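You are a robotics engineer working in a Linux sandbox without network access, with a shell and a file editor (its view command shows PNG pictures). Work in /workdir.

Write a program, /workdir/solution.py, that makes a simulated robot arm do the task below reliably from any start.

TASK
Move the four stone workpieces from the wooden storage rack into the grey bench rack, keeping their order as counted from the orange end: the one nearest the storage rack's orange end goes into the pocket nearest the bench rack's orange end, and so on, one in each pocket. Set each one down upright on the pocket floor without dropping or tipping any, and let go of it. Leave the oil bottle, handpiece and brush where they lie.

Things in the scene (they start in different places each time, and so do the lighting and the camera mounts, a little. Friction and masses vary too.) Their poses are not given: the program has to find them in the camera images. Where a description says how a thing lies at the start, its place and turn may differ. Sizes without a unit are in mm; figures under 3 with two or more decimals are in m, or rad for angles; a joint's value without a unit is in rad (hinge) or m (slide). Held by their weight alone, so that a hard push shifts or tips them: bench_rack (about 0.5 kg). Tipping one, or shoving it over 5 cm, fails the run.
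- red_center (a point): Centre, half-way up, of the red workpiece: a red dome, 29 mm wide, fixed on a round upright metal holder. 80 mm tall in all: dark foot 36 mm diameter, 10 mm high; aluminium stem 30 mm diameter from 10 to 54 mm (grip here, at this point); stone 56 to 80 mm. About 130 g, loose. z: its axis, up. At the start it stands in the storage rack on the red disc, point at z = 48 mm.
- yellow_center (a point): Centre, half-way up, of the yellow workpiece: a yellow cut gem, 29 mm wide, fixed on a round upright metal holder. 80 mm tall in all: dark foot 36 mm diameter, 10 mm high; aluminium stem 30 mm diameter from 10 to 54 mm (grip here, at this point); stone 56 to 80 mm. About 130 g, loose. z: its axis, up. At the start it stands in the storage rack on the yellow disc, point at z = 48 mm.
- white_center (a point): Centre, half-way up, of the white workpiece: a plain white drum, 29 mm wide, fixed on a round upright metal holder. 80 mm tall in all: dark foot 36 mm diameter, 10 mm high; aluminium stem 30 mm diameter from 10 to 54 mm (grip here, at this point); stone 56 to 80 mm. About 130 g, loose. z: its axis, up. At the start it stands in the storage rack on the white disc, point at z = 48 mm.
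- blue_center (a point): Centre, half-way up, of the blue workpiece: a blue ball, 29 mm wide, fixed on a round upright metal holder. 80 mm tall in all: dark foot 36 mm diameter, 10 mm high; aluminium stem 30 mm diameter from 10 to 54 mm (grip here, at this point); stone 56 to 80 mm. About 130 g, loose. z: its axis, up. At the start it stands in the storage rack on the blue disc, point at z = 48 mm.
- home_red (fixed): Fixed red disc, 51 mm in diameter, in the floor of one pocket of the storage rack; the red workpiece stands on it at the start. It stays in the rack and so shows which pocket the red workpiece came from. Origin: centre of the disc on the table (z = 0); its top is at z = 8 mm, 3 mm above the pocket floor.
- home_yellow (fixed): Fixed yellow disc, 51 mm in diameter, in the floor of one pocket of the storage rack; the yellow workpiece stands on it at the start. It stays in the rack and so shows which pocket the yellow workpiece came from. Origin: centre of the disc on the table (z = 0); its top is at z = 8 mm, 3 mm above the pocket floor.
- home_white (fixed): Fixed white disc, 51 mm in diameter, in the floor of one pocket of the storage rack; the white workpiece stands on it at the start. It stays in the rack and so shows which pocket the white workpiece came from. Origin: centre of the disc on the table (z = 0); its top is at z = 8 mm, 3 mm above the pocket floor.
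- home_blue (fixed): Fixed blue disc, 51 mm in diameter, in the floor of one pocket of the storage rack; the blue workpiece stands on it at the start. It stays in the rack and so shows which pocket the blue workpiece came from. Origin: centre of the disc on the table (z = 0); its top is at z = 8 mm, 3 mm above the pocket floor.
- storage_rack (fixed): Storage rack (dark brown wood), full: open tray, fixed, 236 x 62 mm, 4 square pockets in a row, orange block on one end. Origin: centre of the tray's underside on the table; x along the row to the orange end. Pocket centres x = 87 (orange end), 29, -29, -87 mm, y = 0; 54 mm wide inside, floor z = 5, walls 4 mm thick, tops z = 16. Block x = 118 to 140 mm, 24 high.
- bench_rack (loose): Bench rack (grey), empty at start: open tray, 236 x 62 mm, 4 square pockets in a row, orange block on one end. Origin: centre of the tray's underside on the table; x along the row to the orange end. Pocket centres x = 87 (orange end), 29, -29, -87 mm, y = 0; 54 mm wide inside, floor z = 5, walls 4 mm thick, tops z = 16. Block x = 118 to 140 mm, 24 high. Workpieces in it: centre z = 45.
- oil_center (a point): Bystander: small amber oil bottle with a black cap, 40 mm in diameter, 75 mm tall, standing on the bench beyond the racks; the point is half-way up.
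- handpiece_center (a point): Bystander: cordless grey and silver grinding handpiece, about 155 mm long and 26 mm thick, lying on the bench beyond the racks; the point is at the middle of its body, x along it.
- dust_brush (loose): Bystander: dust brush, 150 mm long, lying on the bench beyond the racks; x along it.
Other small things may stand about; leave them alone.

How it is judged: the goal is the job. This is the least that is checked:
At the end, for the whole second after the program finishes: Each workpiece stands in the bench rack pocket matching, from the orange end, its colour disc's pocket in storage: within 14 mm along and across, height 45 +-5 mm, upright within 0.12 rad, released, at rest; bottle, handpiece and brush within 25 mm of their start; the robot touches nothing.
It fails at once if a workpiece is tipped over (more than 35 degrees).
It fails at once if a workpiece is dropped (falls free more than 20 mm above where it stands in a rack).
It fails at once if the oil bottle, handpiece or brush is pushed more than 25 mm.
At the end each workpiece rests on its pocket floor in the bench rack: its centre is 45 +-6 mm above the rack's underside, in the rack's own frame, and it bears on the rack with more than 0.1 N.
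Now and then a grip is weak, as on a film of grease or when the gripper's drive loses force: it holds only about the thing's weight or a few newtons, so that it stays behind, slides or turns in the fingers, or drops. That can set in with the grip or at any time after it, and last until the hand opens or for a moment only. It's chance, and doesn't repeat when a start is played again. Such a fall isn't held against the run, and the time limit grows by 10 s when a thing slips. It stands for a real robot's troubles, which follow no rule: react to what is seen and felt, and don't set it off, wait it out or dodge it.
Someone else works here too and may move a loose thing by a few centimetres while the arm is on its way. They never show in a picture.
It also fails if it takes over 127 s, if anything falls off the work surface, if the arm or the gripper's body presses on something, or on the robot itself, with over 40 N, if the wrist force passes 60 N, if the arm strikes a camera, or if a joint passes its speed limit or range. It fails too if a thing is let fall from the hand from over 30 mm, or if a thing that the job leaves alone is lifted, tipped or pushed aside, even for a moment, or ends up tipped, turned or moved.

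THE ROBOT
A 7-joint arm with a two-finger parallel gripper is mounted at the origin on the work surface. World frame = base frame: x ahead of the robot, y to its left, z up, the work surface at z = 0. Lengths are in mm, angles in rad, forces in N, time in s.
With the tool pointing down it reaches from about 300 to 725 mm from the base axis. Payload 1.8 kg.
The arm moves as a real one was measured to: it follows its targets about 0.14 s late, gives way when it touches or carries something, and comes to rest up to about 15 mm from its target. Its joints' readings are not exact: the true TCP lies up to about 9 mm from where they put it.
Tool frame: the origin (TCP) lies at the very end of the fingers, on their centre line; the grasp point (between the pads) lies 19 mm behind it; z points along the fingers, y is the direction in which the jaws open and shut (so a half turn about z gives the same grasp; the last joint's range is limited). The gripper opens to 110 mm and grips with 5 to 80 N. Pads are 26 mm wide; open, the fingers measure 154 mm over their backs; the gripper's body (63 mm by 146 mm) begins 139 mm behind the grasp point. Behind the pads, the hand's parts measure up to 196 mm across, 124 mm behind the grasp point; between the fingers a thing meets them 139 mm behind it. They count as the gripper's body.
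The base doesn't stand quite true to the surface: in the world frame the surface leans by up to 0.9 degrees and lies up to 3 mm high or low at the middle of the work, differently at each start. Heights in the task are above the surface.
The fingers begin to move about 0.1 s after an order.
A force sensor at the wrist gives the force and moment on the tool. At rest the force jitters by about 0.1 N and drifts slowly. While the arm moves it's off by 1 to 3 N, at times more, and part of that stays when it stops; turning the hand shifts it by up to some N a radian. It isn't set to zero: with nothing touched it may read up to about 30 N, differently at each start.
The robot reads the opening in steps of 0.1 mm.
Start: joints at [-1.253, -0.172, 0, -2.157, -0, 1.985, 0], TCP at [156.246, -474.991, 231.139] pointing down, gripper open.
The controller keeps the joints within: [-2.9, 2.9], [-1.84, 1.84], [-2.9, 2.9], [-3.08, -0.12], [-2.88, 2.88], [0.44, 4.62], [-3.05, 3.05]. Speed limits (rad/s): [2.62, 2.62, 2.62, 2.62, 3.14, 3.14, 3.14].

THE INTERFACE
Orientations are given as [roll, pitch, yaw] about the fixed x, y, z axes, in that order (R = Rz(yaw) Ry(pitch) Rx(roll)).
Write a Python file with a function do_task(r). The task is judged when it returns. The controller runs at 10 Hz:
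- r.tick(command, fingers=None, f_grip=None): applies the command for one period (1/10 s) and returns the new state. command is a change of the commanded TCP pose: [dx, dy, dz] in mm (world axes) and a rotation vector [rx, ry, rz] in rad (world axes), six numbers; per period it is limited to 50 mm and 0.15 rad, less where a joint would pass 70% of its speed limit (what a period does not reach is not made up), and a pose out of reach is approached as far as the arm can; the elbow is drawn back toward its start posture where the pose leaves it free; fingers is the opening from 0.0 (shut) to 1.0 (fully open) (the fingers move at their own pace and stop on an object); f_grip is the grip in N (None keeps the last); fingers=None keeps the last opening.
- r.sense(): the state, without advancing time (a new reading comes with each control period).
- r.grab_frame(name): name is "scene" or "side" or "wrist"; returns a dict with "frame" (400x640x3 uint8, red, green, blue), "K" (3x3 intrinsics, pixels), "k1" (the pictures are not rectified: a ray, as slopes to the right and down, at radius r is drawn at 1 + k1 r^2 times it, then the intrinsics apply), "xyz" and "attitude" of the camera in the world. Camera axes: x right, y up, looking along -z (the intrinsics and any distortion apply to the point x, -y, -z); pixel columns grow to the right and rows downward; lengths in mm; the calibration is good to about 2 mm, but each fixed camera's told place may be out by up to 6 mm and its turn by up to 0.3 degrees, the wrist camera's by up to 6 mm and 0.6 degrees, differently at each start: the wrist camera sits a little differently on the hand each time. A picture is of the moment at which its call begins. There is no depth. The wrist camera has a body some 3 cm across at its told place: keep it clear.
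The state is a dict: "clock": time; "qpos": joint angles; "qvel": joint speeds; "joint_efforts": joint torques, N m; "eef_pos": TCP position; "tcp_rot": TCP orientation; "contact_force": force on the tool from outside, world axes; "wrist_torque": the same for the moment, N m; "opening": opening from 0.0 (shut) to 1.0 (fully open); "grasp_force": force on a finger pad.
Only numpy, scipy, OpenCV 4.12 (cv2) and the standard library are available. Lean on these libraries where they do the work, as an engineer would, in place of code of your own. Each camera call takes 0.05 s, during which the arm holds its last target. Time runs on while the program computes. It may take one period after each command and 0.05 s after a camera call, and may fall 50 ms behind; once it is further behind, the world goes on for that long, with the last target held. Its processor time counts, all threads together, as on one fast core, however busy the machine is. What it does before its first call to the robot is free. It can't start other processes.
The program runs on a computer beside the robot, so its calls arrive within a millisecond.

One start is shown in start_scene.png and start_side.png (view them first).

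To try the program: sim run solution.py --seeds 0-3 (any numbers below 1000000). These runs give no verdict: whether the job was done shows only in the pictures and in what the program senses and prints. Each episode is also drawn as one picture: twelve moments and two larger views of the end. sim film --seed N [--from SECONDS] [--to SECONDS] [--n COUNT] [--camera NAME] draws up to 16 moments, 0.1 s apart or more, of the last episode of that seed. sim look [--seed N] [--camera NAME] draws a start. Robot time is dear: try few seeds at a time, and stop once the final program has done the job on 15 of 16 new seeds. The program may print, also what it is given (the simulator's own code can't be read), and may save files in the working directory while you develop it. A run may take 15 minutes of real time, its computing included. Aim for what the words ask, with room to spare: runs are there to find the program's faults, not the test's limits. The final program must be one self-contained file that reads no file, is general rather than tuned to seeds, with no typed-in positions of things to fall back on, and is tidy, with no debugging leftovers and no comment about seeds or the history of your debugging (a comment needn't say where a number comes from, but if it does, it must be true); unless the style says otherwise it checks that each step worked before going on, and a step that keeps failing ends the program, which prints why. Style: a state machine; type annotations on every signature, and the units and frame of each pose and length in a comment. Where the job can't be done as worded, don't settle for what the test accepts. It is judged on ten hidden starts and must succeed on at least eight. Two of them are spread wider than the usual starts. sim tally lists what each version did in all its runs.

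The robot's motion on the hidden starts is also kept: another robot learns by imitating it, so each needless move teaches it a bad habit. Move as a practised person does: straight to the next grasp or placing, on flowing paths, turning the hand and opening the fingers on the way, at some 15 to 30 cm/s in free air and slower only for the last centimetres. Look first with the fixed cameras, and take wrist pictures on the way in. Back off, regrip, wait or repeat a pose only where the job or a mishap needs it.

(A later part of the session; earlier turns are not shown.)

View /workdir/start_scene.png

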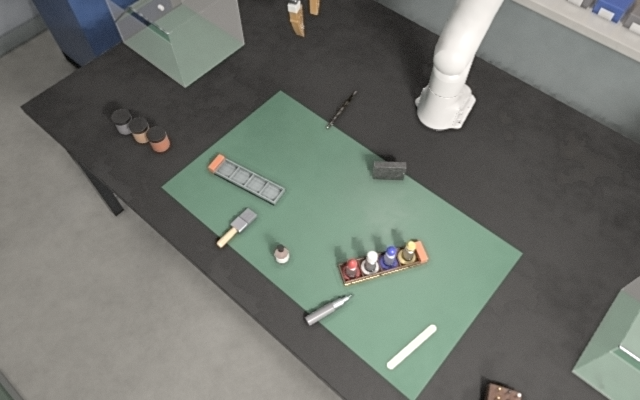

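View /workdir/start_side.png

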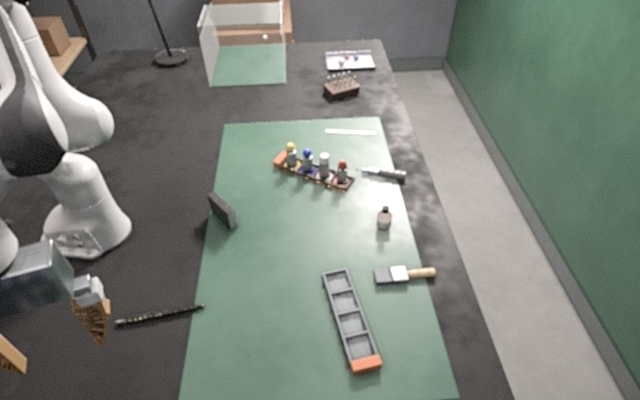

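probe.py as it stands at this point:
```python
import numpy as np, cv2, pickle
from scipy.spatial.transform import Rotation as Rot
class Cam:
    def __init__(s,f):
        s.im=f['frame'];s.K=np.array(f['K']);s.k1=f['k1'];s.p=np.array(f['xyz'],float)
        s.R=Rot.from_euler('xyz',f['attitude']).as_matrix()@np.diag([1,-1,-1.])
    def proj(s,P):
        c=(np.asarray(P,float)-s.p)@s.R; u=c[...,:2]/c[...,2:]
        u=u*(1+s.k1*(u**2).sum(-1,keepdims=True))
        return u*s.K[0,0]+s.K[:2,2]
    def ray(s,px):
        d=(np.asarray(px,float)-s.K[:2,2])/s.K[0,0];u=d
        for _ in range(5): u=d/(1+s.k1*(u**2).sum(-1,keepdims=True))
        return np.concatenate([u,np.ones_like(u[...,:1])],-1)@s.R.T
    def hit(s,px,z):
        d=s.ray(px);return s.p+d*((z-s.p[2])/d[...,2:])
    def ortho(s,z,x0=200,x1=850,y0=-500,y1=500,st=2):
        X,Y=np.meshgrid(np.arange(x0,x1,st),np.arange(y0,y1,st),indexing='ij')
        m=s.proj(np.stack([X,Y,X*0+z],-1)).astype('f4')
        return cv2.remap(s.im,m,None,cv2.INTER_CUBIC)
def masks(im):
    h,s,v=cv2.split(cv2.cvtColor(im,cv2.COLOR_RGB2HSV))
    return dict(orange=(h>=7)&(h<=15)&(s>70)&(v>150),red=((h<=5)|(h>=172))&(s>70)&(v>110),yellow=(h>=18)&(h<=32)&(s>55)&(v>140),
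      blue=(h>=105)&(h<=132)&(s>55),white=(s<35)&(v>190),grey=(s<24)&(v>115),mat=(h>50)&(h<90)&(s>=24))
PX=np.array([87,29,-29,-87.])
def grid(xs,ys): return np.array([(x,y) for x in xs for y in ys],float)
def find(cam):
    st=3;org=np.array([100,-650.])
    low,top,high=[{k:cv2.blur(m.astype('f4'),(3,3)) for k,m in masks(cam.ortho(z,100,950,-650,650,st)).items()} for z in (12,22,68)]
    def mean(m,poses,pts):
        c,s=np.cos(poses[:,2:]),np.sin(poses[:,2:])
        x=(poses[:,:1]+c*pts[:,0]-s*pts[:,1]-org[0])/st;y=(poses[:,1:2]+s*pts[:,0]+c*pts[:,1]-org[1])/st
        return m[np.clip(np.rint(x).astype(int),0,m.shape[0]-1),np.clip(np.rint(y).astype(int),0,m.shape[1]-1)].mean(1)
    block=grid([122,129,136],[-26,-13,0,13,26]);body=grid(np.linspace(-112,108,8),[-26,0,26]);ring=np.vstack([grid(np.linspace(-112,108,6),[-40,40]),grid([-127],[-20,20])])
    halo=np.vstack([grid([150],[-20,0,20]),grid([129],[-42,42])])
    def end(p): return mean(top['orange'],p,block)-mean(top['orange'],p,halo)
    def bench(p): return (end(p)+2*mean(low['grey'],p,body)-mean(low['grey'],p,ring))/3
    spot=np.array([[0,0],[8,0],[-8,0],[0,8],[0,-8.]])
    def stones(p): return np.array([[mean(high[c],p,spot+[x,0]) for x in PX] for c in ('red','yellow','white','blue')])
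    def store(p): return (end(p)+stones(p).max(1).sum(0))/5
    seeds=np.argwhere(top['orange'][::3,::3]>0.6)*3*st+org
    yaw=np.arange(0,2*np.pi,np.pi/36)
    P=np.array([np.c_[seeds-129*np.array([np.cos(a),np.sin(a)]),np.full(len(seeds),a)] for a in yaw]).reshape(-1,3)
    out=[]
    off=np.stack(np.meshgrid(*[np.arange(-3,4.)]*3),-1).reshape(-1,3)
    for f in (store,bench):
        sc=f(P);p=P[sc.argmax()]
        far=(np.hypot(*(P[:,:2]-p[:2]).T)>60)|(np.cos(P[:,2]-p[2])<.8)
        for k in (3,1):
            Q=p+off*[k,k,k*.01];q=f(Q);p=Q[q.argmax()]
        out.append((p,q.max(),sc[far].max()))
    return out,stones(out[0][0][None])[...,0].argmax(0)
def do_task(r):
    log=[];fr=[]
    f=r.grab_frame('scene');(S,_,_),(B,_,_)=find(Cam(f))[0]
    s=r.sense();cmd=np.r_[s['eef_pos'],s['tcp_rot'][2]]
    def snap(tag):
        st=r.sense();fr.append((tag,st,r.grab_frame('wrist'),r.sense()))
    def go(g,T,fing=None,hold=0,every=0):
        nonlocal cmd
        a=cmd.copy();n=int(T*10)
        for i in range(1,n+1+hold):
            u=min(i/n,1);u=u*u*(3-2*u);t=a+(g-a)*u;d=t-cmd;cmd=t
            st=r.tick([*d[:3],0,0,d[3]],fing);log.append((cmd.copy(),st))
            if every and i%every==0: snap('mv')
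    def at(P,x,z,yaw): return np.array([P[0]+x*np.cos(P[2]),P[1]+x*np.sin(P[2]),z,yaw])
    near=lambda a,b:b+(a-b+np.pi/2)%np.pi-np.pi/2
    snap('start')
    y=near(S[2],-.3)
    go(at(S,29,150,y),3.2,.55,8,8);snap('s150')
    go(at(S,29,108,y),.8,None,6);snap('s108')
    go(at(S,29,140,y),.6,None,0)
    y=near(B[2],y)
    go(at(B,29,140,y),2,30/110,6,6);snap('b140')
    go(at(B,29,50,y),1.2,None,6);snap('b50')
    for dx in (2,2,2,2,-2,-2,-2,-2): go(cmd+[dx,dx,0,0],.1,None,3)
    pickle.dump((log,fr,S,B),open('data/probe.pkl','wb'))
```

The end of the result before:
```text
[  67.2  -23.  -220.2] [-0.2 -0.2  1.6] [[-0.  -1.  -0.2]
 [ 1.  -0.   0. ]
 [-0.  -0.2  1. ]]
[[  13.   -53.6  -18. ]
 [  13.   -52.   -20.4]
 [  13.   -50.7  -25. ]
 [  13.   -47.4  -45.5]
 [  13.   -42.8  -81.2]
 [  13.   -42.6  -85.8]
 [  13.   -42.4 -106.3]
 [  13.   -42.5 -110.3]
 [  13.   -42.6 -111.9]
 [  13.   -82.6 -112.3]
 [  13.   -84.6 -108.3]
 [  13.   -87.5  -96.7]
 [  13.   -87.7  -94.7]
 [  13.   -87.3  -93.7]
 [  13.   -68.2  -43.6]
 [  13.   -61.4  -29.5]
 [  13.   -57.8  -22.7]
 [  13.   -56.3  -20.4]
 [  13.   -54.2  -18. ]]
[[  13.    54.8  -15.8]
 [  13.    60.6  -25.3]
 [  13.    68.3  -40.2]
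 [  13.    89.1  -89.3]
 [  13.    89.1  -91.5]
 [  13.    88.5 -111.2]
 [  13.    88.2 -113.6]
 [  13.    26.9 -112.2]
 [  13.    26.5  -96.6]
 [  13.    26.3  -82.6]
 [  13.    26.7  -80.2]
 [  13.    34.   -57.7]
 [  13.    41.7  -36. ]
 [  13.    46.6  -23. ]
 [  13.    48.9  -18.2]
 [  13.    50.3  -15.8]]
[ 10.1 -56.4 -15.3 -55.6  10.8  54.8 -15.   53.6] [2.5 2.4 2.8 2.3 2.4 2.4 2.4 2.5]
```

```bash
cd /workdir; cat > p1.py <<'E'
"""Move four stone workpieces from the storage rack to the bench rack, keeping their order.

The scene camera finds the racks and the order of the stones. The wrist camera, calibrated on the
fingertips, follows racks and stones while the arm moves. The wrist force tells when a piece is down.

Units are mm, rad, N and s. Points are in the world (base) frame unless a comment says otherwise.
A rack pose is [x, y, z, yaw] of the rack's origin. A hand pose is [x, y, z, yaw, pitch] of the TCP,
where pitch leans the hand from straight down about the axis along which the jaws open.
"""
from dataclasses import dataclass, field
from enum import Enum, auto
from typing import Any, Callable, Iterator, Optional, Sequence

import cv2
import numpy as np
from scipy.ndimage import gaussian_filter1d
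from scipy.optimize import linear_sum_assignment
from scipy.spatial.transform import Rotation

Array = np.ndarray
UP = np.array([0.0, 0.0, 1.0])

# Racks: mm, rack frame.
POCKET_X = (87.0, 29.0, -29.0, -87.0)
POCKET_HALF = 27.0
RACK_HALF_WIDTH = 31.0
BLOCK_X = (118.0, 140.0)
FLOOR_Z, DISC_Z, WALL_Z, BLOCK_Z = 5.0, 8.0, 16.0, 24.0

# Workpieces: mm, heights above the underside of the foot.
FOOT_RADIUS, STEM_WIDTH = 18.0, 30.0
GRIP_Z, STONE_Z, PIECE_HEIGHT = 40.0, 68.0, 80.0
STONE_PROFILES = {  # (height, radius) of rings on the stone's surface
    "red": ((57, 14.5), (66, 14.5), (71, 13.4), (76, 10.0), (79, 5.3)),
    "yellow": ((57, 13.0), (68, 14.2), (80, 9.0)),
    "white": ((55, 15.0), (78, 14.5), (80, 13.0)),
    "blue": ((57, 11.7), (61, 13.8), (65.5, 14.5), (70, 13.8), (75, 11.0), (79, 5.3)),
}
STONE_CUES = {  # red, green, blue weights of a signal that is higher on the stone than around it
    "red": (1.0, -1.0, 0.0),
    "yellow": (0.3, 0.8, -1.0),
    "white": (0.0, 0.0, 0.8),
    "blue": (-0.5, -0.5, 1.0),
}

# Hand: mm, tool frame.
FULL_OPENING, WORK_OPENING = 110.0, 54.0
PAD_HALF_WIDTH, PAD_DEPTH = 13.0, 19.0


# ---------------------------------------------------------------- geometry and cameras

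def grid(*axes: Sequence[float]) -> Array:
    """Every combination of the values on the axes, one per row."""
    return np.stack(np.meshgrid(*axes, indexing="ij"), -1).reshape(-1, len(axes)).astype(float)


def span(half: float, step: float) -> Array:
    """Evenly spaced values from -half to half, zero among them."""
    count = round(half / step)
    return np.arange(-count, count + 1) * step


def heading(yaw: Any) -> Array:
    """Level unit vectors at the given yaws (rad)."""
    return np.stack([np.cos(yaw), np.sin(yaw), np.zeros_like(yaw)], -1)


def from_rack(pose: Array, points: Any) -> Array:
    """Rack-frame points (mm) in the world; poses and points broadcast against each other."""
    x, y, z = np.moveaxis(np.asarray(points, float), -1, 0)
    cos, sin = np.cos(pose[..., 3]), np.sin(pose[..., 3])
    return np.stack([pose[..., 0] + cos * x - sin * y, pose[..., 1] + sin * x + cos * y, pose[..., 2] + z], -1)


def to_rack(pose: Array, point: Array) -> Array:
    """A world point (mm) in the rack frame."""
    return Rotation.from_euler("z", -pose[3]).apply(point - pose[:3])


@dataclass
class Hand:
    """Where the robot reads its hand to be."""
    tcp: Array      # mm, world
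    axes: Array     # tool axes as columns, world
    opening: float  # mm between the pads

    @staticmethod
    def of(state: dict) -> "Hand":
        return Hand(np.array(state["eef_pos"], float), Rotation.from_euler("xyz", state["tcp_rot"]).as_matrix(),
                    state["opening"] * FULL_OPENING)

    def to_tool(self, points: Array) -> Array:
        return (points - self.tcp) @ self.axes

    def to_world(self, points: Array) -> Array:
        return points @ self.axes.T + self.tcp


class View:
    """One picture with the camera's geometry at the moment it was taken."""

    def __init__(self, shot: dict, hand: Optional[Hand] = None, mount_error: Optional[Array] = None) -> None:
        """hand and mount_error (mm, tool frame) are given for the wrist camera only."""
        self.image = shot["frame"]
        intrinsics = np.asarray(shot["K"], float)
        self.focal, self.centre, self.k1 = np.diag(intrinsics)[:2], intrinsics[:2, 2], shot["k1"]  # pixels
        self.axes = Rotation.from_euler("xyz", shot["attitude"]).as_matrix() * [1, -1, -1]  # right, down, ahead
        self.origin = np.array(shot["xyz"], float)  # mm, world
        self.hand = hand
        if hand is not None:
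            self.origin += hand.axes @ mount_error

    def project(self, points: Array) -> Array:
        """Pixels (column, row) of world points."""
        local = (points - self.origin) @ self.axes
        slope = np.clip(local[..., :2] / np.maximum(local[..., 2:], 1.0), -1.5, 1.5)
        return slope * (1 + self.k1 * (slope[..., :1] ** 2 + slope[..., 1:] ** 2)) * self.focal + self.centre

    def sees(self, points: Array, feet: Sequence[Array] = ()) -> Array:
        """Which world points are in the picture, hidden neither by the hand nor by pieces standing on feet."""
        column, row = np.moveaxis(self.project(points), -1, 0)
        rows, columns = self.image.shape[:2]
        seen = (column > 4) & (column < columns - 5) & (row > 4) & (row < rows - 5)
        if self.hand is not None:
            eye, local = self.hand.to_tool(self.origin), self.hand.to_tool(points)
            for flank in (PAD_HALF_WIDTH, -PAD_HALF_WIDTH):  # sight lines cross the planes of the fingers' flanks
                share = (eye[0] - flank) / np.maximum(eye[0] - local[..., 0], 1.0)
                outside = np.abs(eye[1] + share * (local[..., 1] - eye[1])) - self.hand.opening / 2  # mm from pad
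                behind = -eye[2] - share * (local[..., 2] - eye[2])  # mm from the fingertip
                finger = (behind > -5) & (outside > -2) & (outside < 5 + 0.45 * behind)
                seen &= ~((share < 1) & (finger | (behind > (95 if flank > 0 else 130))))
        for foot in feet:
            for height in np.linspace(0, PIECE_HEIGHT, 5):
                share = (foot[2] + height - points[..., 2:]) / (self.origin[2] - points[..., 2:])
                miss = points + np.maximum(share, 0) * (self.origin - points) - foot
                seen &= np.hypot(miss[..., 0], miss[..., 1]) > FOOT_RADIUS + 1
        return seen

    def colour_maps(self) -> dict[str, Array]:
        """For each colour class, how much (0 to 1) each pixel's neighbourhood belongs to it."""
        hue, saturation, value = cv2.split(cv2.cvtColor(self.image, cv2.COLOR_RGB2HSV))
        masks = {
            "orange": (hue >= 7) & (hue <= 14) & (saturation > 60) & (value > 140),
            "red": ((hue <= 5) | (hue >= 172)) & (saturation > 70) & (value > 110),
            "yellow": (hue >= 19) & (hue <= 32) & (saturation > 55) & (value > 140),
            "blue": (hue >= 105) & (hue <= 132) & (saturation > 55),
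            "white": (saturation < 35) & (value > 190),
            "grey": (saturation < 24) & (value > 105),
        }
        return {name: cv2.blur(mask.astype(np.float32), (3, 3)) for name, mask in masks.items()}

    def cover(self, colour_map: Array, points: Array, feet: Sequence[Array] = ()) -> Array:
        """Mean of a colour map over each row of world points; a hidden point counts as a weak maybe."""
        pixels = np.rint(self.project(points)).astype(int)
        rows, columns = colour_map.shape
        values = colour_map[np.clip(pixels[..., 1], 0, rows - 1), np.clip(pixels[..., 0], 0, columns - 1)]
        return np.where(self.sees(points, feet), values, 0.4).mean(-1)


# ---------------------------------------------------------------- finding things by colour

# Sample points on and around a rack: mm, rack frame.
ON_BLOCK = grid([123, 135], [-24, -8, 8, 24], [BLOCK_Z - 2])
AROUND_BLOCK = np.vstack([grid([150], [-18, 18], [BLOCK_Z - 2]), grid([129], [-42, 42], [BLOCK_Z - 2])])
ON_TRAY = grid(np.linspace(-110, 108, 7), [-20, 20], [12])
AROUND_TRAY = np.vstack([grid(np.linspace(-110, 108, 5), [-41, 41], [12]), grid([-128], [-18, 18], [12])])
ON_STONE = np.array([[0, 0, 0], [8, 0, 0], [-8, 0, 0], [0, 8, 0], [0, -8, 0]], float)  # mm from its centre


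def block_score(view: View, maps: dict[str, Array], poses: Array) -> Array:
    """How well (up to 1) each rack pose explains an orange block."""
    on, around = (view.cover(maps["orange"], from_rack(poses[:, None], p)) for p in (ON_BLOCK, AROUND_BLOCK))
    return on - around


def bench_score(view: View, maps: dict[str, Array], poses: Array) -> Array:
    """How well (up to 1) each rack pose explains a grey tray with an orange block."""
    on, around = (view.cover(maps["grey"], from_rack(poses[:, None], p)) for p in (ON_TRAY, AROUND_TRAY))
    return (block_score(view, maps, poses) + 2 * on - around) / 3


def stone_scores(view: View, maps: dict[str, Array], poses: Array) -> Array:
    """Evidence (0 to 1) for each stone in each pocket of the storage rack: [colour, pose, pocket]."""
    points = from_rack(poses[:, None, None], grid(POCKET_X, [0], [DISC_Z + STONE_Z])[:, None] + ON_STONE)
    return np.array([view.cover(maps[colour], points) for colour in STONE_PROFILES])


def storage_score(view: View, maps: dict[str, Array], poses: Array) -> Array:
    """How well (up to 1) each rack pose explains four stones in a row with an orange block."""
    return (block_score(view, maps, poses) + stone_scores(view, maps, poses).max(-1).sum(0)) / 5


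def find_racks(view: View) -> Optional[tuple[Array, Array, dict[str, int]]]:
    """Rack poses of the full storage rack and the empty bench rack, and the pocket of each colour."""
    maps = view.colour_maps()
    spots = grid(np.arange(0, 950, 9), np.arange(-800, 800, 9), [BLOCK_Z - 2])  # mm, all the arm can reach
    spots = spots[view.cover(maps["orange"], spots[:, None]) > 0.6]
    ring = 36 * heading(np.arange(8) * np.pi / 4)  # mm; an orange patch that fills it is too big for a block
    spots = spots[view.cover(maps["orange"], spots[:, None] + ring) < 0.4] * [1, 1, 0]
    if len(spots) == 0:
        return None
    guesses = np.vstack([np.c_[spots - np.mean(BLOCK_X) * heading(yaw), np.full(len(spots), yaw)]
                         for yaw in np.arange(72) * np.pi / 36])
    guesses = guesses[np.argsort(-block_score(view, maps, guesses))[:4000]]
    found = []
    for score in (storage_score, bench_score):
        pose = guesses[score(view, maps, guesses).argmax()]
        for step in (3.0, 1.0):  # mm
            poses = pose + step * grid(span(3, 1), span(3, 1), [0], span(0.03, 0.01))
            scores = score(view, maps, poses)
            pose = poses[scores > scores.max() - 0.01].mean(0)
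        if scores.max() < 0.6:
            return None
        found.append(pose)
    pockets = linear_sum_assignment(-stone_scores(view, maps, found[0][None])[:, 0])[1]
    return found[0], found[1], dict(zip(STONE_PROFILES, pockets.tolist()))


# ---------------------------------------------------------------- measuring things by their outlines

@dataclass
class Fit:
    change: Array   # to be added to the parameters, in their units
    support: float  # share of the outline at which an edge was found
    spread: Array   # standard deviation of each parameter


def fit_outline(image: Array, outline: Callable[[Array], Array], normals: Array, cues: Array,
                trials: Array, prior: Sequence[float]) -> Fit:
    """Change a model's parameters so that its outline lies on edges in the image.

    outline maps a change of the parameters to pixels. At each of them the colour signal with the
    weights in cues falls along the unit normal. The best of the trial changes is refined by least
    squares; prior is the standard deviation expected of each parameter.
    """
    count = trials.shape[1]
    pixels = outline(np.zeros(count))
    slopes = np.stack([((outline(1e-3 * unit) - pixels) * normals).sum(1) / 1e-3 for unit in np.eye(count)], 1)
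    shifts = trials @ slopes.T  # pixels along the normals
    reach = int(np.abs(shifts).max()) + 8
    steps = span(reach, 0.5)
    lines = (pixels[:, None] + steps[:, None] * normals[:, None]).astype(np.float32)
    samples = cv2.remap(image, lines, None, cv2.INTER_LINEAR, borderMode=cv2.BORDER_REPLICATE)
    edges = -2 * gaussian_filter1d((samples * cues[:, None]).sum(-1), 1.5, order=1)  # levels per pixel
    index = np.arange(len(pixels))
    votes = gaussian_filter1d(np.tanh(np.maximum(edges, 0) / 10), 1.5)
    change = trials[votes[index, np.rint(2 * (shifts + reach)).astype(int)].sum(1).argmax()]
    for tolerance in (2.0, 1.5, 1.0, 1.0):  # pixels
        nearby = np.exp(-0.5 * ((steps - (slopes @ change)[:, None]) / tolerance) ** 2)
        peaks = (edges >= np.roll(edges, 1, 1)) & (edges >= np.roll(edges, -1, 1))
        best = (np.minimum(edges, 20) * peaks * nearby).argmax(1)
        strong, misfit = edges[index, best] > 3.5, steps[best] - slopes @ change
        weights = strong * np.exp(-0.5 * (misfit / tolerance) ** 2)
        covariance = np.linalg.inv((slopes.T * weights) @ slopes + np.diag(np.asarray(prior, float) ** -2))
        change = covariance @ (slopes.T @ (weights * steps[best]))
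    return Fit(change, float(np.mean(strong & (np.abs(misfit) < 1.3))), np.sqrt(np.diag(covariance)))


def edge_points(edges: Sequence[tuple]) -> tuple[Array, ...]:
    """Points 6 mm apart on straight edges (start, end, outward, cue), with direction, outward and cue of each."""
    rows = []
    for start, end, outward, cue in edges:
        length = np.linalg.norm(np.subtract(end, start))
        for point in np.linspace(start, end, round(length / 6) + 1)[1:-1]:
            rows.append([point, np.subtract(end, start) / length, outward, cue])
    return tuple(np.array(rows, float).transpose(1, 0, 2))


def edge_normals(pixels: Array, along: Array, outward: Array) -> Array:
    """Unit image normals of edges, from pixels on them, further along them and to their outer side."""
    normals = (along - pixels)[:, ::-1] * [1, -1]
    normals *= np.where((normals * (outward - pixels)).sum(1, keepdims=True) < 0, -1, 1)
    return normals / np.linalg.norm(normals, axis=1, keepdims=True)


def rack_edges() -> tuple[Array, ...]:
    """The pockets' rims, lighter than what is inside, and the block's top edges: mm, rack frame."""
    light, orange = (0.5, 0.3, 0.2), (1.0, 0.0, -0.3)
    edges = []
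    for side in (-1, 1):
        rim, flank, end = side * POCKET_HALF, side * RACK_HALF_WIDTH, BLOCK_X[side > 0]
        for x in POCKET_X:
            edges.append(((x - rim, rim, WALL_Z), (x + rim, rim, WALL_Z), (0, -side, 0), light))
            edges.append(((x + rim, -rim, WALL_Z), (x + rim, rim, WALL_Z), (-side, 0, 0), light))
        edges.append(((BLOCK_X[0], flank, BLOCK_Z), (BLOCK_X[1], flank, BLOCK_Z), (0, side, 0), orange))
        edges.append(((end, -flank, BLOCK_Z), (end, flank, BLOCK_Z), (side, 0, 0), orange))
    return edge_points(edges)


RACK_EDGES = rack_edges()


def measure_mount_error(view: View) -> Optional[Array]:
    """How far the wrist camera sits from its told place (mm, tool frame), going by the fingertips."""
    hand, tan, half = view.hand, (1.0, 0.0, -1.0), PAD_HALF_WIDTH
    edges = []
    for side in (-1, 1):
        y = side * hand.opening / 2
        edges.append(((-half, y, 0), (half, y, 0), (0, -side, 1), tan))
        edges.append(((-half, y, 0), (-half, y, -36), (-1, -side, 0), tan))
        edges.append(((half, y + side * 1.5, 0), (half, y + side * 15.0, -36), (1, side, 0), tan))
    points, along, outward, cues = edge_points(edges)
    normals = edge_normals(*(view.project(hand.to_world(points + step)) for step in (0, along, outward)))
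    fit = fit_outline(view.image, lambda error: view.project(hand.to_world(points - error)), normals, cues,
                      grid(span(10, 1), span(10, 1), span(8, 2)), [5, 5, 4])
    return fit.change if fit.support > 0.6 else None


def measure_rack(view: View, pose: Array, feet: Sequence[Array]) -> tuple[Array, float]:
    """The rack pose, within about 12 mm of the given one, that fits the picture, and its support (0 to 1)."""
    for trials in (grid(span(12, 2), span(12, 2), span(12, 6), span(0.04, 0.02)),
                   grid(span(2, 1), span(2, 1), span(3, 3), span(0.01, 0.01))):
        seen = view.sees(from_rack(pose, RACK_EDGES[0]), feet)
        if seen.sum() < 20:
            return pose, 0.0
        points, along, outward, cues = (part[seen] for part in RACK_EDGES)
        normals = edge_normals(*(view.project(from_rack(pose, points + step)) for step in (0, along, outward)))
        fit = fit_outline(view.image, lambda change: view.project(from_rack(pose + change, points)),
                          normals, cues, trials, [20, 20, 10, 0.1])
        pose = pose + fit.change
    return pose, fit.support if fit.spread[:3].max() < 2.0 else 0.0


def fit_stone(view: View, colour: str, foot: Array, directions: Array, trials: Array) -> Optional[Array]:
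    """The foot (mm, world) of an upright piece whose stone fits the picture, or None.

    The piece is shifted from foot along the world directions (rows); trials are the shifts (mm) to try.
    """
    around = heading(np.arange(32) * np.pi / 16)
    surface = np.vstack([radius * around + height * UP for height, radius in STONE_PROFILES[colour]])
    for shifts in (trials, np.zeros((1, len(directions)))):
        rim = foot + surface[(view.project(foot + surface) @ around[:, :2].T).argmax(0)]
        seen = view.sees(rim)
        if seen.mean() < 0.6:
            return None
        fit = fit_outline(view.image, lambda change: view.project(rim[seen] + change @ directions),
                          around[seen, :2], np.array([STONE_CUES[colour]]), shifts, [30] * len(directions))
        foot = foot + fit.change @ directions
    return foot if fit.support > 0.55 else None
E
cat > t1.py <<'E'
import p1,pickle,time
from p1 import *
np.set_printoptions(precision=2,suppress=True,linewidth=200)
orig=p1.fit_outline;calls=[]
def spy(im,o,n,c,t,p):
    f=orig(im,o,n,c,t,p);calls.append((o(f.change),f));return f
p1.fit_outline=spy
def draw(im,pts,k):
    im=cv2.resize(im[...,::-1],None,fx=k,fy=k,interpolation=cv2.INTER_CUBIC)
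    for p in pts: cv2.circle(im,tuple(np.rint((p+.5)*k-.5).astype(int).tolist()),1,(255,255,0),-1)
    return im
if __name__=='__main__':
  E=[]
  for s in range(24):
    d=pickle.load(open(f'data/s{s}.pkl','rb'));t=time.process_time()
    r=find_racks(View(d['scene']));t=time.process_time()-t
    e=measure_mount_error(View(d['wrist'],Hand.of(d['state']),np.zeros(3)));E.append(calls[-1][1].change)
    print(s,r[:2],list(r[2].values()),round(t,2),calls[-1][1])
    if s==0: cv2.imwrite('m.png',draw(d['wrist']['frame'],calls[-1][0],5)[1000:1500,1000:2500]);S,B,order=r;e0=e
  print(np.mean(E,0),np.std(E,0))
  log,fr,_,_=pickle.load(open('data/probe.pkl','rb'));o=[]
  feet={c:from_rack(S,[POCKET_X[i],0,8]) for c,i in order.items()}
  for i,(t,a,f,b) in enumerate(fr):
    v=View(f,Hand.of(a),e0);pts=[];print(i,a['eef_pos'])
    for P in (S,B):
        t=time.process_time();p,q=measure_rack(v,P,list(feet.values()))
        if q:
            print('   ',p,round(q,2),len(calls[-1][0]),calls[-1][1].spread,round(time.process_time()-t,3));pts+=list(calls[-1][0])
            if P is S:
                for c,k in order.items():
                    ft=fit_stone(v,c,from_rack(p,[POCKET_X[k],0,8]),np.eye(3)[:2],grid(span(10,1),span(10,1)))
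                    if ft is not None: print('        ',c,to_rack(p,ft),calls[-1][1].support);pts+=list(calls[-1][0])
    for j,x in ((3,125),(7,275),(13,300)):
        if i==j:o.append(draw(f['frame'],pts,4)[:1240,4*x:4*x+600])
  cv2.imwrite('m2.png',np.hstack(o))
E
export OPENBLAS_NUM_THREADS=1; python3 t1.py
```

View /workdir/m.png

View /workdir/m2.png

```text
0 (array([570.26, 113.99,   0.  ,   3.23]), array([ 547.09, -191.93,    0.  ,    1.45])) [3, 1, 2, 0] 0.09 Fit(change=array([ 3.47, -0.48,  1.  ]), support=0.8846153846153846, spread=array([0.24, 0.19, 1.02]))
1 (array([ 556.2 , -124.16,    0.  ,    2.83]), array([516.35, 253.  ,   0.  ,   5.75])) [2, 3, 0, 1] 0.08 Fit(change=array([2.32, 4.59, 0.27]), support=0.8461538461538461, spread=array([0.26, 0.21, 1.04]))
Traceback (most recent call last):
  File "/workdir/t1.py", line 18, in <module>
    print(s,r[:2],list(r[2].values()),round(t,2),calls[-1][1])
            ~^^^^
TypeError: 'NoneType' object is not subscriptable
```

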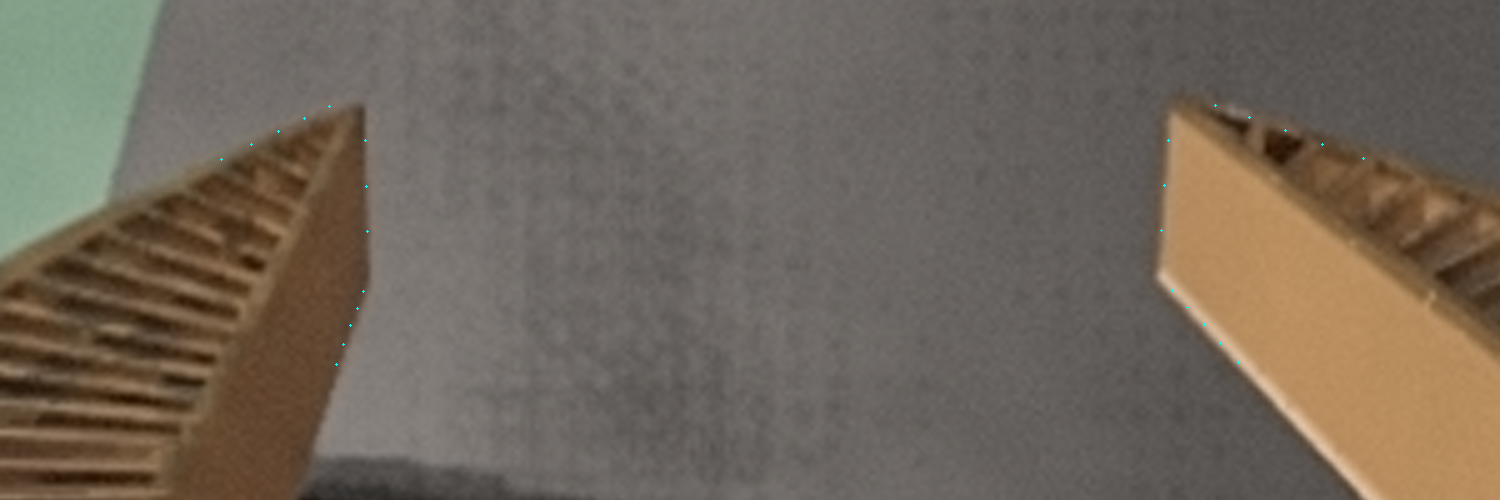

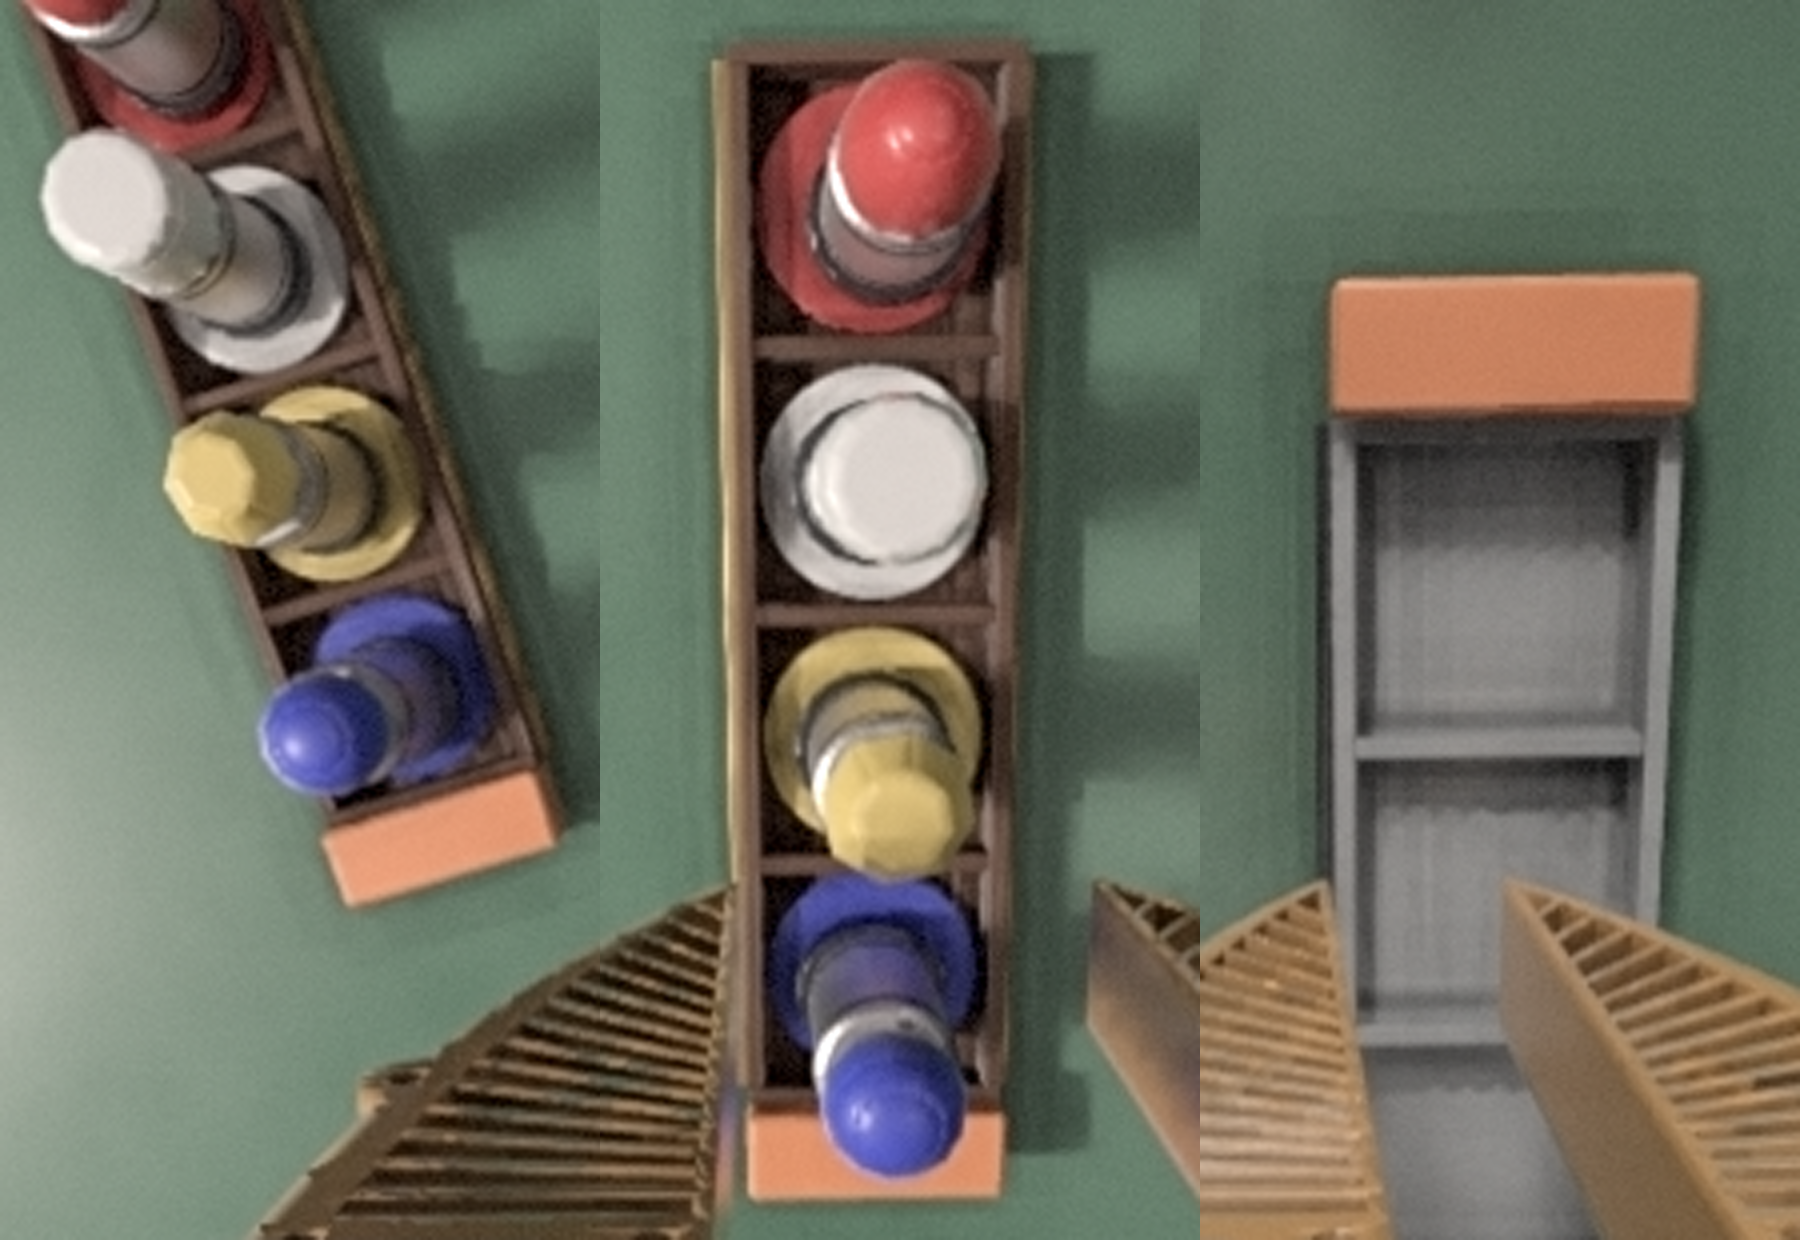

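```bash
cd /workdir; python3 - <<'E'
s=open('p1.py').read()
a=s.index('def find_racks');b=s.index('        for step in (3.0, 1.0)')
s=s[:a]+'''def poses_at_patches(view: View, colour_map: Array, marks: Array) -> Array:
    """Rack poses that put one of the marks (mm, rack frame, all equally high) on a small patch of a colour."""
    spots = grid(np.arange(0, 950, 10), np.arange(-800, 800, 10), marks[:1, 2])  # all the arm can reach
    spots = spots[view.cover(colour_map, spots[:, None]) > 0.6]
    ring = 36 * heading(np.arange(8) * np.pi / 4)
    spots = spots[view.cover(colour_map, spots[:, None] + ring) < 0.3] * [1, 1, 0]
    return np.vstack([np.c_[spots - x * heading(yaw), np.full(len(spots), yaw)]
                      for x in marks[:, 0] for yaw in np.arange(60) * np.pi / 30])


def find_racks(view: View) -> Optional[tuple[Array, Array, dict[str, int]]]:
    """Rack poses of the full storage rack and the empty bench rack, and the pocket of each colour."""
    maps = view.colour_maps()
    found = []
    for score, colour, marks in ((storage_score, "blue", STONES), (bench_score, "orange", ON_BLOCK.mean(0)[None])):
        poses = poses_at_patches(view, maps[colour], marks)
        if len(poses) == 0:
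            return None
        pose = poses[score(view, maps, poses).argmax()]
'''+s[b:]
s=s.replace("grid(POCKET_X, [0], [DISC_Z + STONE_Z])[:, None]","STONES[:, None]").replace("ON_STONE = np","STONES = grid(POCKET_X, [0], [DISC_Z + STONE_Z])\nON_STONE = np")
s=s.replace("np.array([[0, 0, 0], [8, 0, 0], [-8, 0, 0], [0, 8, 0], [0, -8, 0]], float)","grid([-6, 6], [-6, 6], [0])")
s=s.replace("np.array([view.cover(maps[colour], points) for colour in STONE_PROFILES])","view.cover(np.array([maps[colour] for colour in STONE_PROFILES]), points)")
s=s.replace("colour_map.shape\n","colour_map.shape[-2:]\n").replace("colour_map[np.clip","colour_map[..., np.clip")
open('p1.py','w').write(s)
E
export OPENBLAS_NUM_THREADS=1; python3 t1.py
```

View /workdir/m2.png

```text
0 (array([569.52, 113.09,   0.  ,   3.24]), array([ 546.85, -192.46,    0.  ,    1.45])) [3, 1, 2, 0] 0.04 Fit(change=array([ 3.47, -0.48,  1.  ]), support=0.8846153846153846, spread=array([0.24, 0.19, 1.02]))
1 (array([ 557.08, -123.27,    0.  ,    2.83]), array([516.35, 253.  ,   0.  ,   5.75])) [2, 3, 0, 1] 0.05 Fit(change=array([2.32, 4.59, 0.27]), support=0.8461538461538461, spread=array([0.26, 0.21, 1.04]))
2 (array([537.46, 104.55,   0.  ,   3.74]), array([ 623.69, -270.14,    0.  ,    3.5 ])) [2, 0, 3, 1] 0.04 Fit(change=array([ 4.46, -0.37, -0.88]), support=0.9615384615384616, spread=array([0.24, 0.2 , 1.04]))
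3 (array([ 564.11, -185.5 ,    0.  ,    0.51]), array([587.38, 296.47,   0.  ,   4.16])) [3, 1, 0, 2] 0.04 Fit(change=array([0.38, 0.81, 1.41]), support=0.9230769230769231, spread=array([0.24, 0.19, 1.02]))
4 (array([512.32, 275.72,   0.  ,   3.69]), array([ 508.8 , -120.18,    0.  ,    4.23])) [0, 1, 2, 3] 0.05 Fit(change=array([-1.37,  0.51, -5.3 ]), support=0.8846153846153846, spread=array([0.25, 0.2 , 1.02]))
5 (array([ 542.09, -175.89,    0.  ,    4.99]), array([627.02, 139.7 ,   0.  ,   3.41])) [0, 1, 3, 2] 0.05 Fit(change=array([-3.96, -0.64, -2.43]), support=0.9230769230769231, spread=array([0.24, 0.2 , 1.07]))
6 (array([624.6 , 221.8 ,   0.  ,   5.48]), array([693.  , -91.03,   0.  ,   5.23])) [3, 2, 0, 1] 0.05 Fit(change=array([ 0.79, -1.06,  4.41]), support=0.9230769230769231, spread=array([0.24, 0.19, 1.01]))
7 (array([ 548.97, -257.44,    0.  ,    4.58]), array([470.93, 202.32,   0.  ,   2.  ])) [1, 3, 0, 2] 0.05 Fit(change=array([0.97, 1.96, 0.93]), support=0.9230769230769231, spread=array([0.24, 0.19, 1.01]))
8 (array([422.73, 197.62,   0.  ,   1.82]), array([ 562.99, -310.11,    0.  ,    5.52])) [3, 2, 1, 0] 0.04 Fit(change=array([2.12, 2.5 , 1.32]), support=0.9615384615384616, spread=array([0.23, 0.19, 1.03]))
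9 (array([ 577.9 , -144.12,    0.  ,    1.74]), array([519.18, 245.78,   0.  ,   2.62])) [3, 0, 2, 1] 0.05 Fit(change=array([-0.3 , -1.88,  1.57]), support=0.9230769230769231, spread=array([0.23, 0.19, 1.02]))
10 (array([581.53, 114.62,   0.  ,   4.04]), array([ 483.5 , -226.22,    0.  ,    2.12])) [1, 2, 0, 3] 0.04 Fit(change=array([ 3.3 ,  4.69, -3.26]), support=0.9615384615384616, spread=array([0.23, 0.19, 1.02]))
11 (array([580.4 , 189.41,   0.  ,   3.31]), array([ 556.82, -249.19,    0.  ,    3.95])) [2, 0, 1, 3] 0.05 Fit(change=array([ 4.65, -1.46, -1.83]), support=0.8461538461538461, spread=array([0.24, 0.2 , 1.07]))
12 (array([ 510.49, -169.02,    0.  ,    4.26]), array([504.29, 180.04,   0.  ,   3.87])) [3, 2, 1, 0] 0.04 Fit(change=array([-1.53,  1.52,  3.27]), support=0.9615384615384616, spread=array([0.23, 0.19, 1.02]))
13 (array([473.41, -59.31,   0.  ,   4.77]), array([517.54, 261.83,   0.  ,   3.16])) [3, 2, 1, 0] 0.04 Fit(change=array([-0.03, -2.7 ,  2.44]), support=0.8846153846153846, spread=array([0.25, 0.19, 1.02]))
14 (array([590.71, -78.15,   0.  ,   2.27]), array([599.75, 276.46,   0.  ,   1.35])) [3, 1, 2, 0] 0.04 Fit(change=array([ 2.5 , -0.38,  0.56]), support=0.9615384615384616, spread=array([0.23, 0.19, 1.01]))
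15 (array([537.58, 152.82,   0.  ,   3.4 ]), array([ 510.38, -310.14,    0.  ,    5.34])) [2, 0, 3, 1] 0.04 Fit(change=array([0.15, 6.39, 3.09]), support=0.9615384615384616, spread=array([0.24, 0.19, 1.01]))
16 (array([ 544.05, -152.46,    0.  ,    5.35]), array([444.11, 121.49,   0.  ,   2.21])) [0, 1, 3, 2] 0.04 Fit(change=array([3.45, 1.48, 3.26]), support=0.8846153846153846, spread=array([0.24, 0.19, 1.02]))
17 (array([531.59, 214.65,   0.  ,   5.45]), array([ 495.76, -175.98,    0.  ,    0.73])) [3, 2, 1, 0] 0.04 Fit(change=array([-2.68,  1.69,  4.21]), support=1.0, spread=array([0.23, 0.19, 1.09]))
18 (array([ 444.16, -294.75,    0.  ,    5.72]), array([466.52, 170.71,   0.  ,   1.45])) [1, 2, 3, 0] 0.04 Fit(change=array([3.87, 0.01, 3.47]), support=0.8846153846153846, spread=array([0.24, 0.19, 1.02]))
19 (array([534.66, -77.25,   0.  ,   3.52]), array([561.6 , 132.23,   0.  ,   0.26])) [1, 2, 0, 3] 0.05 Fit(change=array([ 1.43,  3.94, -0.71]), support=0.8846153846153846, spread=array([0.25, 0.19, 1.03]))
20 (array([ 503.56, -188.76,    0.  ,    0.12]), array([485.63, 136.85,   0.  ,   3.05])) [2, 1, 3, 0] 0.04 Fit(change=array([0.46, 0.49, 1.68]), support=0.9230769230769231, spread=array([0.23, 0.19, 1.02]))
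21 (array([591.38, 100.14,   0.  ,   3.69]), array([ 560.15, -223.83,    0.  ,    3.84])) [3, 1, 2, 0] 0.04 Fit(change=array([-1.64, -0.01,  2.22]), support=1.0, spread=array([0.23, 0.19, 1.02]))
22 (array([ 444.14, -208.12,    0.  ,    0.97]), array([430.9 , 145.28,   0.  ,   2.11])) [1, 2, 0, 3] 0.04 Fit(change=array([ 1.64, -0.43, -1.81]), support=1.0, spread=array([0.23, 0.19, 1.01]))
23 (array([559.01, 218.79,   0.  ,   3.88]), array([ 540.07, -267.57,    0.  ,    4.5 ])) [1, 0, 2, 3] 0.04 Fit(change=array([ 2.38, -0.09,  4.84]), support=0.8076923076923077, spread=array([0.25, 0.2 , 1.05]))
[1.12 0.88 0.99] [2.23 2.19 2.54]
0 [ 156.21 -474.88  231.27]
1 [ 200.22 -417.32  218.22]
    [ 560.66 -194.17    5.05    1.45] 1.0 77 [1.15 0.98 1.66 0.  ] 0.007
2 [ 326.96 -221.98  193.8 ]
    [ 559.86 -193.33    8.85    1.44] 1.0 125 [0.33 0.24 0.74 0.  ] 0.009
3 [448.5  -12.57 168.92]
    [583.41 121.69 -12.56   3.26] 0.6 77 [0.26 0.38 1.3  0.  ] 0.007
         yellow [23.33 -4.2   8.  ] 0.96875
         white [-39.07  -3.99   8.  ] 0.875
         blue [88.39 -4.18  8.  ] 0.96875
    [ 561.54 -189.31    3.24    1.44] 0.93 152 [0.14 0.31 0.6  0.  ] 0.01
4 [527.76 106.81 149.33]
    [577.31 116.67   0.39   3.25] 0.66 93 [0.35 0.16 1.6  0.  ] 0.009
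         yellow [22.58  0.96  8.  ] 0.65625
         blue [84.44  0.58  8.  ] 0.96875
    [ 560.39 -194.42   -4.65    1.44] 1.0 102 [0.28 0.73 1.   0.  ] 0.007
5 [533.52 109.15 147.4 ]
    [577.62 116.9    2.47   3.25] 0.64 90 [0.31 0.16 1.5  0.  ] 0.006
         yellow [23.11  1.04  8.  ] 0.71875
         white [-38.87   0.72   8.  ] 0.65625
         blue [84.23  0.7   8.  ] 0.9375
    [ 560.34 -194.59   -5.06    1.44] 0.94 102 [0.29 0.74 1.   0.  ] 0.007
6 [533.54 109.08 147.38]
    [578.38 116.95   1.15   3.25] 0.65 88 [0.33 0.16 1.51 0.  ] 0.007
         yellow [24.04  1.14  8.  ] 0.78125
         white [-38.26   0.97   8.  ] 0.59375
         blue [85.51  0.84  8.  ] 1.0
    [ 560.29 -194.62   -5.02    1.44] 0.95 102 [0.29 0.74 1.   0.  ] 0.007
7 [536.63 110.32 106.65]
    [578.09 116.6    2.33   3.25] 0.72 75 [0.26 0.15 1.22 0.  ] 0.006
         yellow [23.9  1.1  8. ] 0.90625
         white [-35.67  -0.25   8.  ] 0.59375
    [ 560.04 -194.35   -3.26    1.44] 0.88 74 [0.47 1.01 1.33 0.  ] 0.006
8 [546.16  74.19 132.85]
    [578.97 116.69   2.1    3.25] 0.83 76 [0.32 0.17 1.52 0.  ] 0.008
         yellow [24.53  0.16  8.  ] 0.9375
    [ 560.59 -195.06   -4.81    1.45] 0.99 117 [0.23 0.58 0.75 0.  ] 0.008
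9 [549.23 -42.1  132.8 ]
    [580.3  118.42 -10.76   3.25] 0.65 72 [0.27 0.27 1.02 0.  ] 0.007
         yellow [25.52 -3.85  8.  ] 0.875
         blue [90.04 -3.91  8.  ] 1.0
10 [ 542.13 -143.06  139.31]
    [ 561.17 -193.08    4.44    1.45] 0.91 99 [0.26 0.19 0.92 0.  ] 0.006
11 [ 544.49 -162.62  137.51]
    [ 561.65 -193.45    4.07    1.45] 0.9 110 [0.33 0.17 0.64 0.  ] 0.007
12 [ 544.58 -162.43  137.57]
    [ 561.61 -193.43    3.81    1.45] 0.93 109 [0.33 0.16 0.65 0.  ] 0.008
13 [ 546.73 -163.47   48.95]
    [ 561.83 -193.44    4.06    1.45] 0.84 87 [0.31 0.13 0.54 0.  ] 0.007
```

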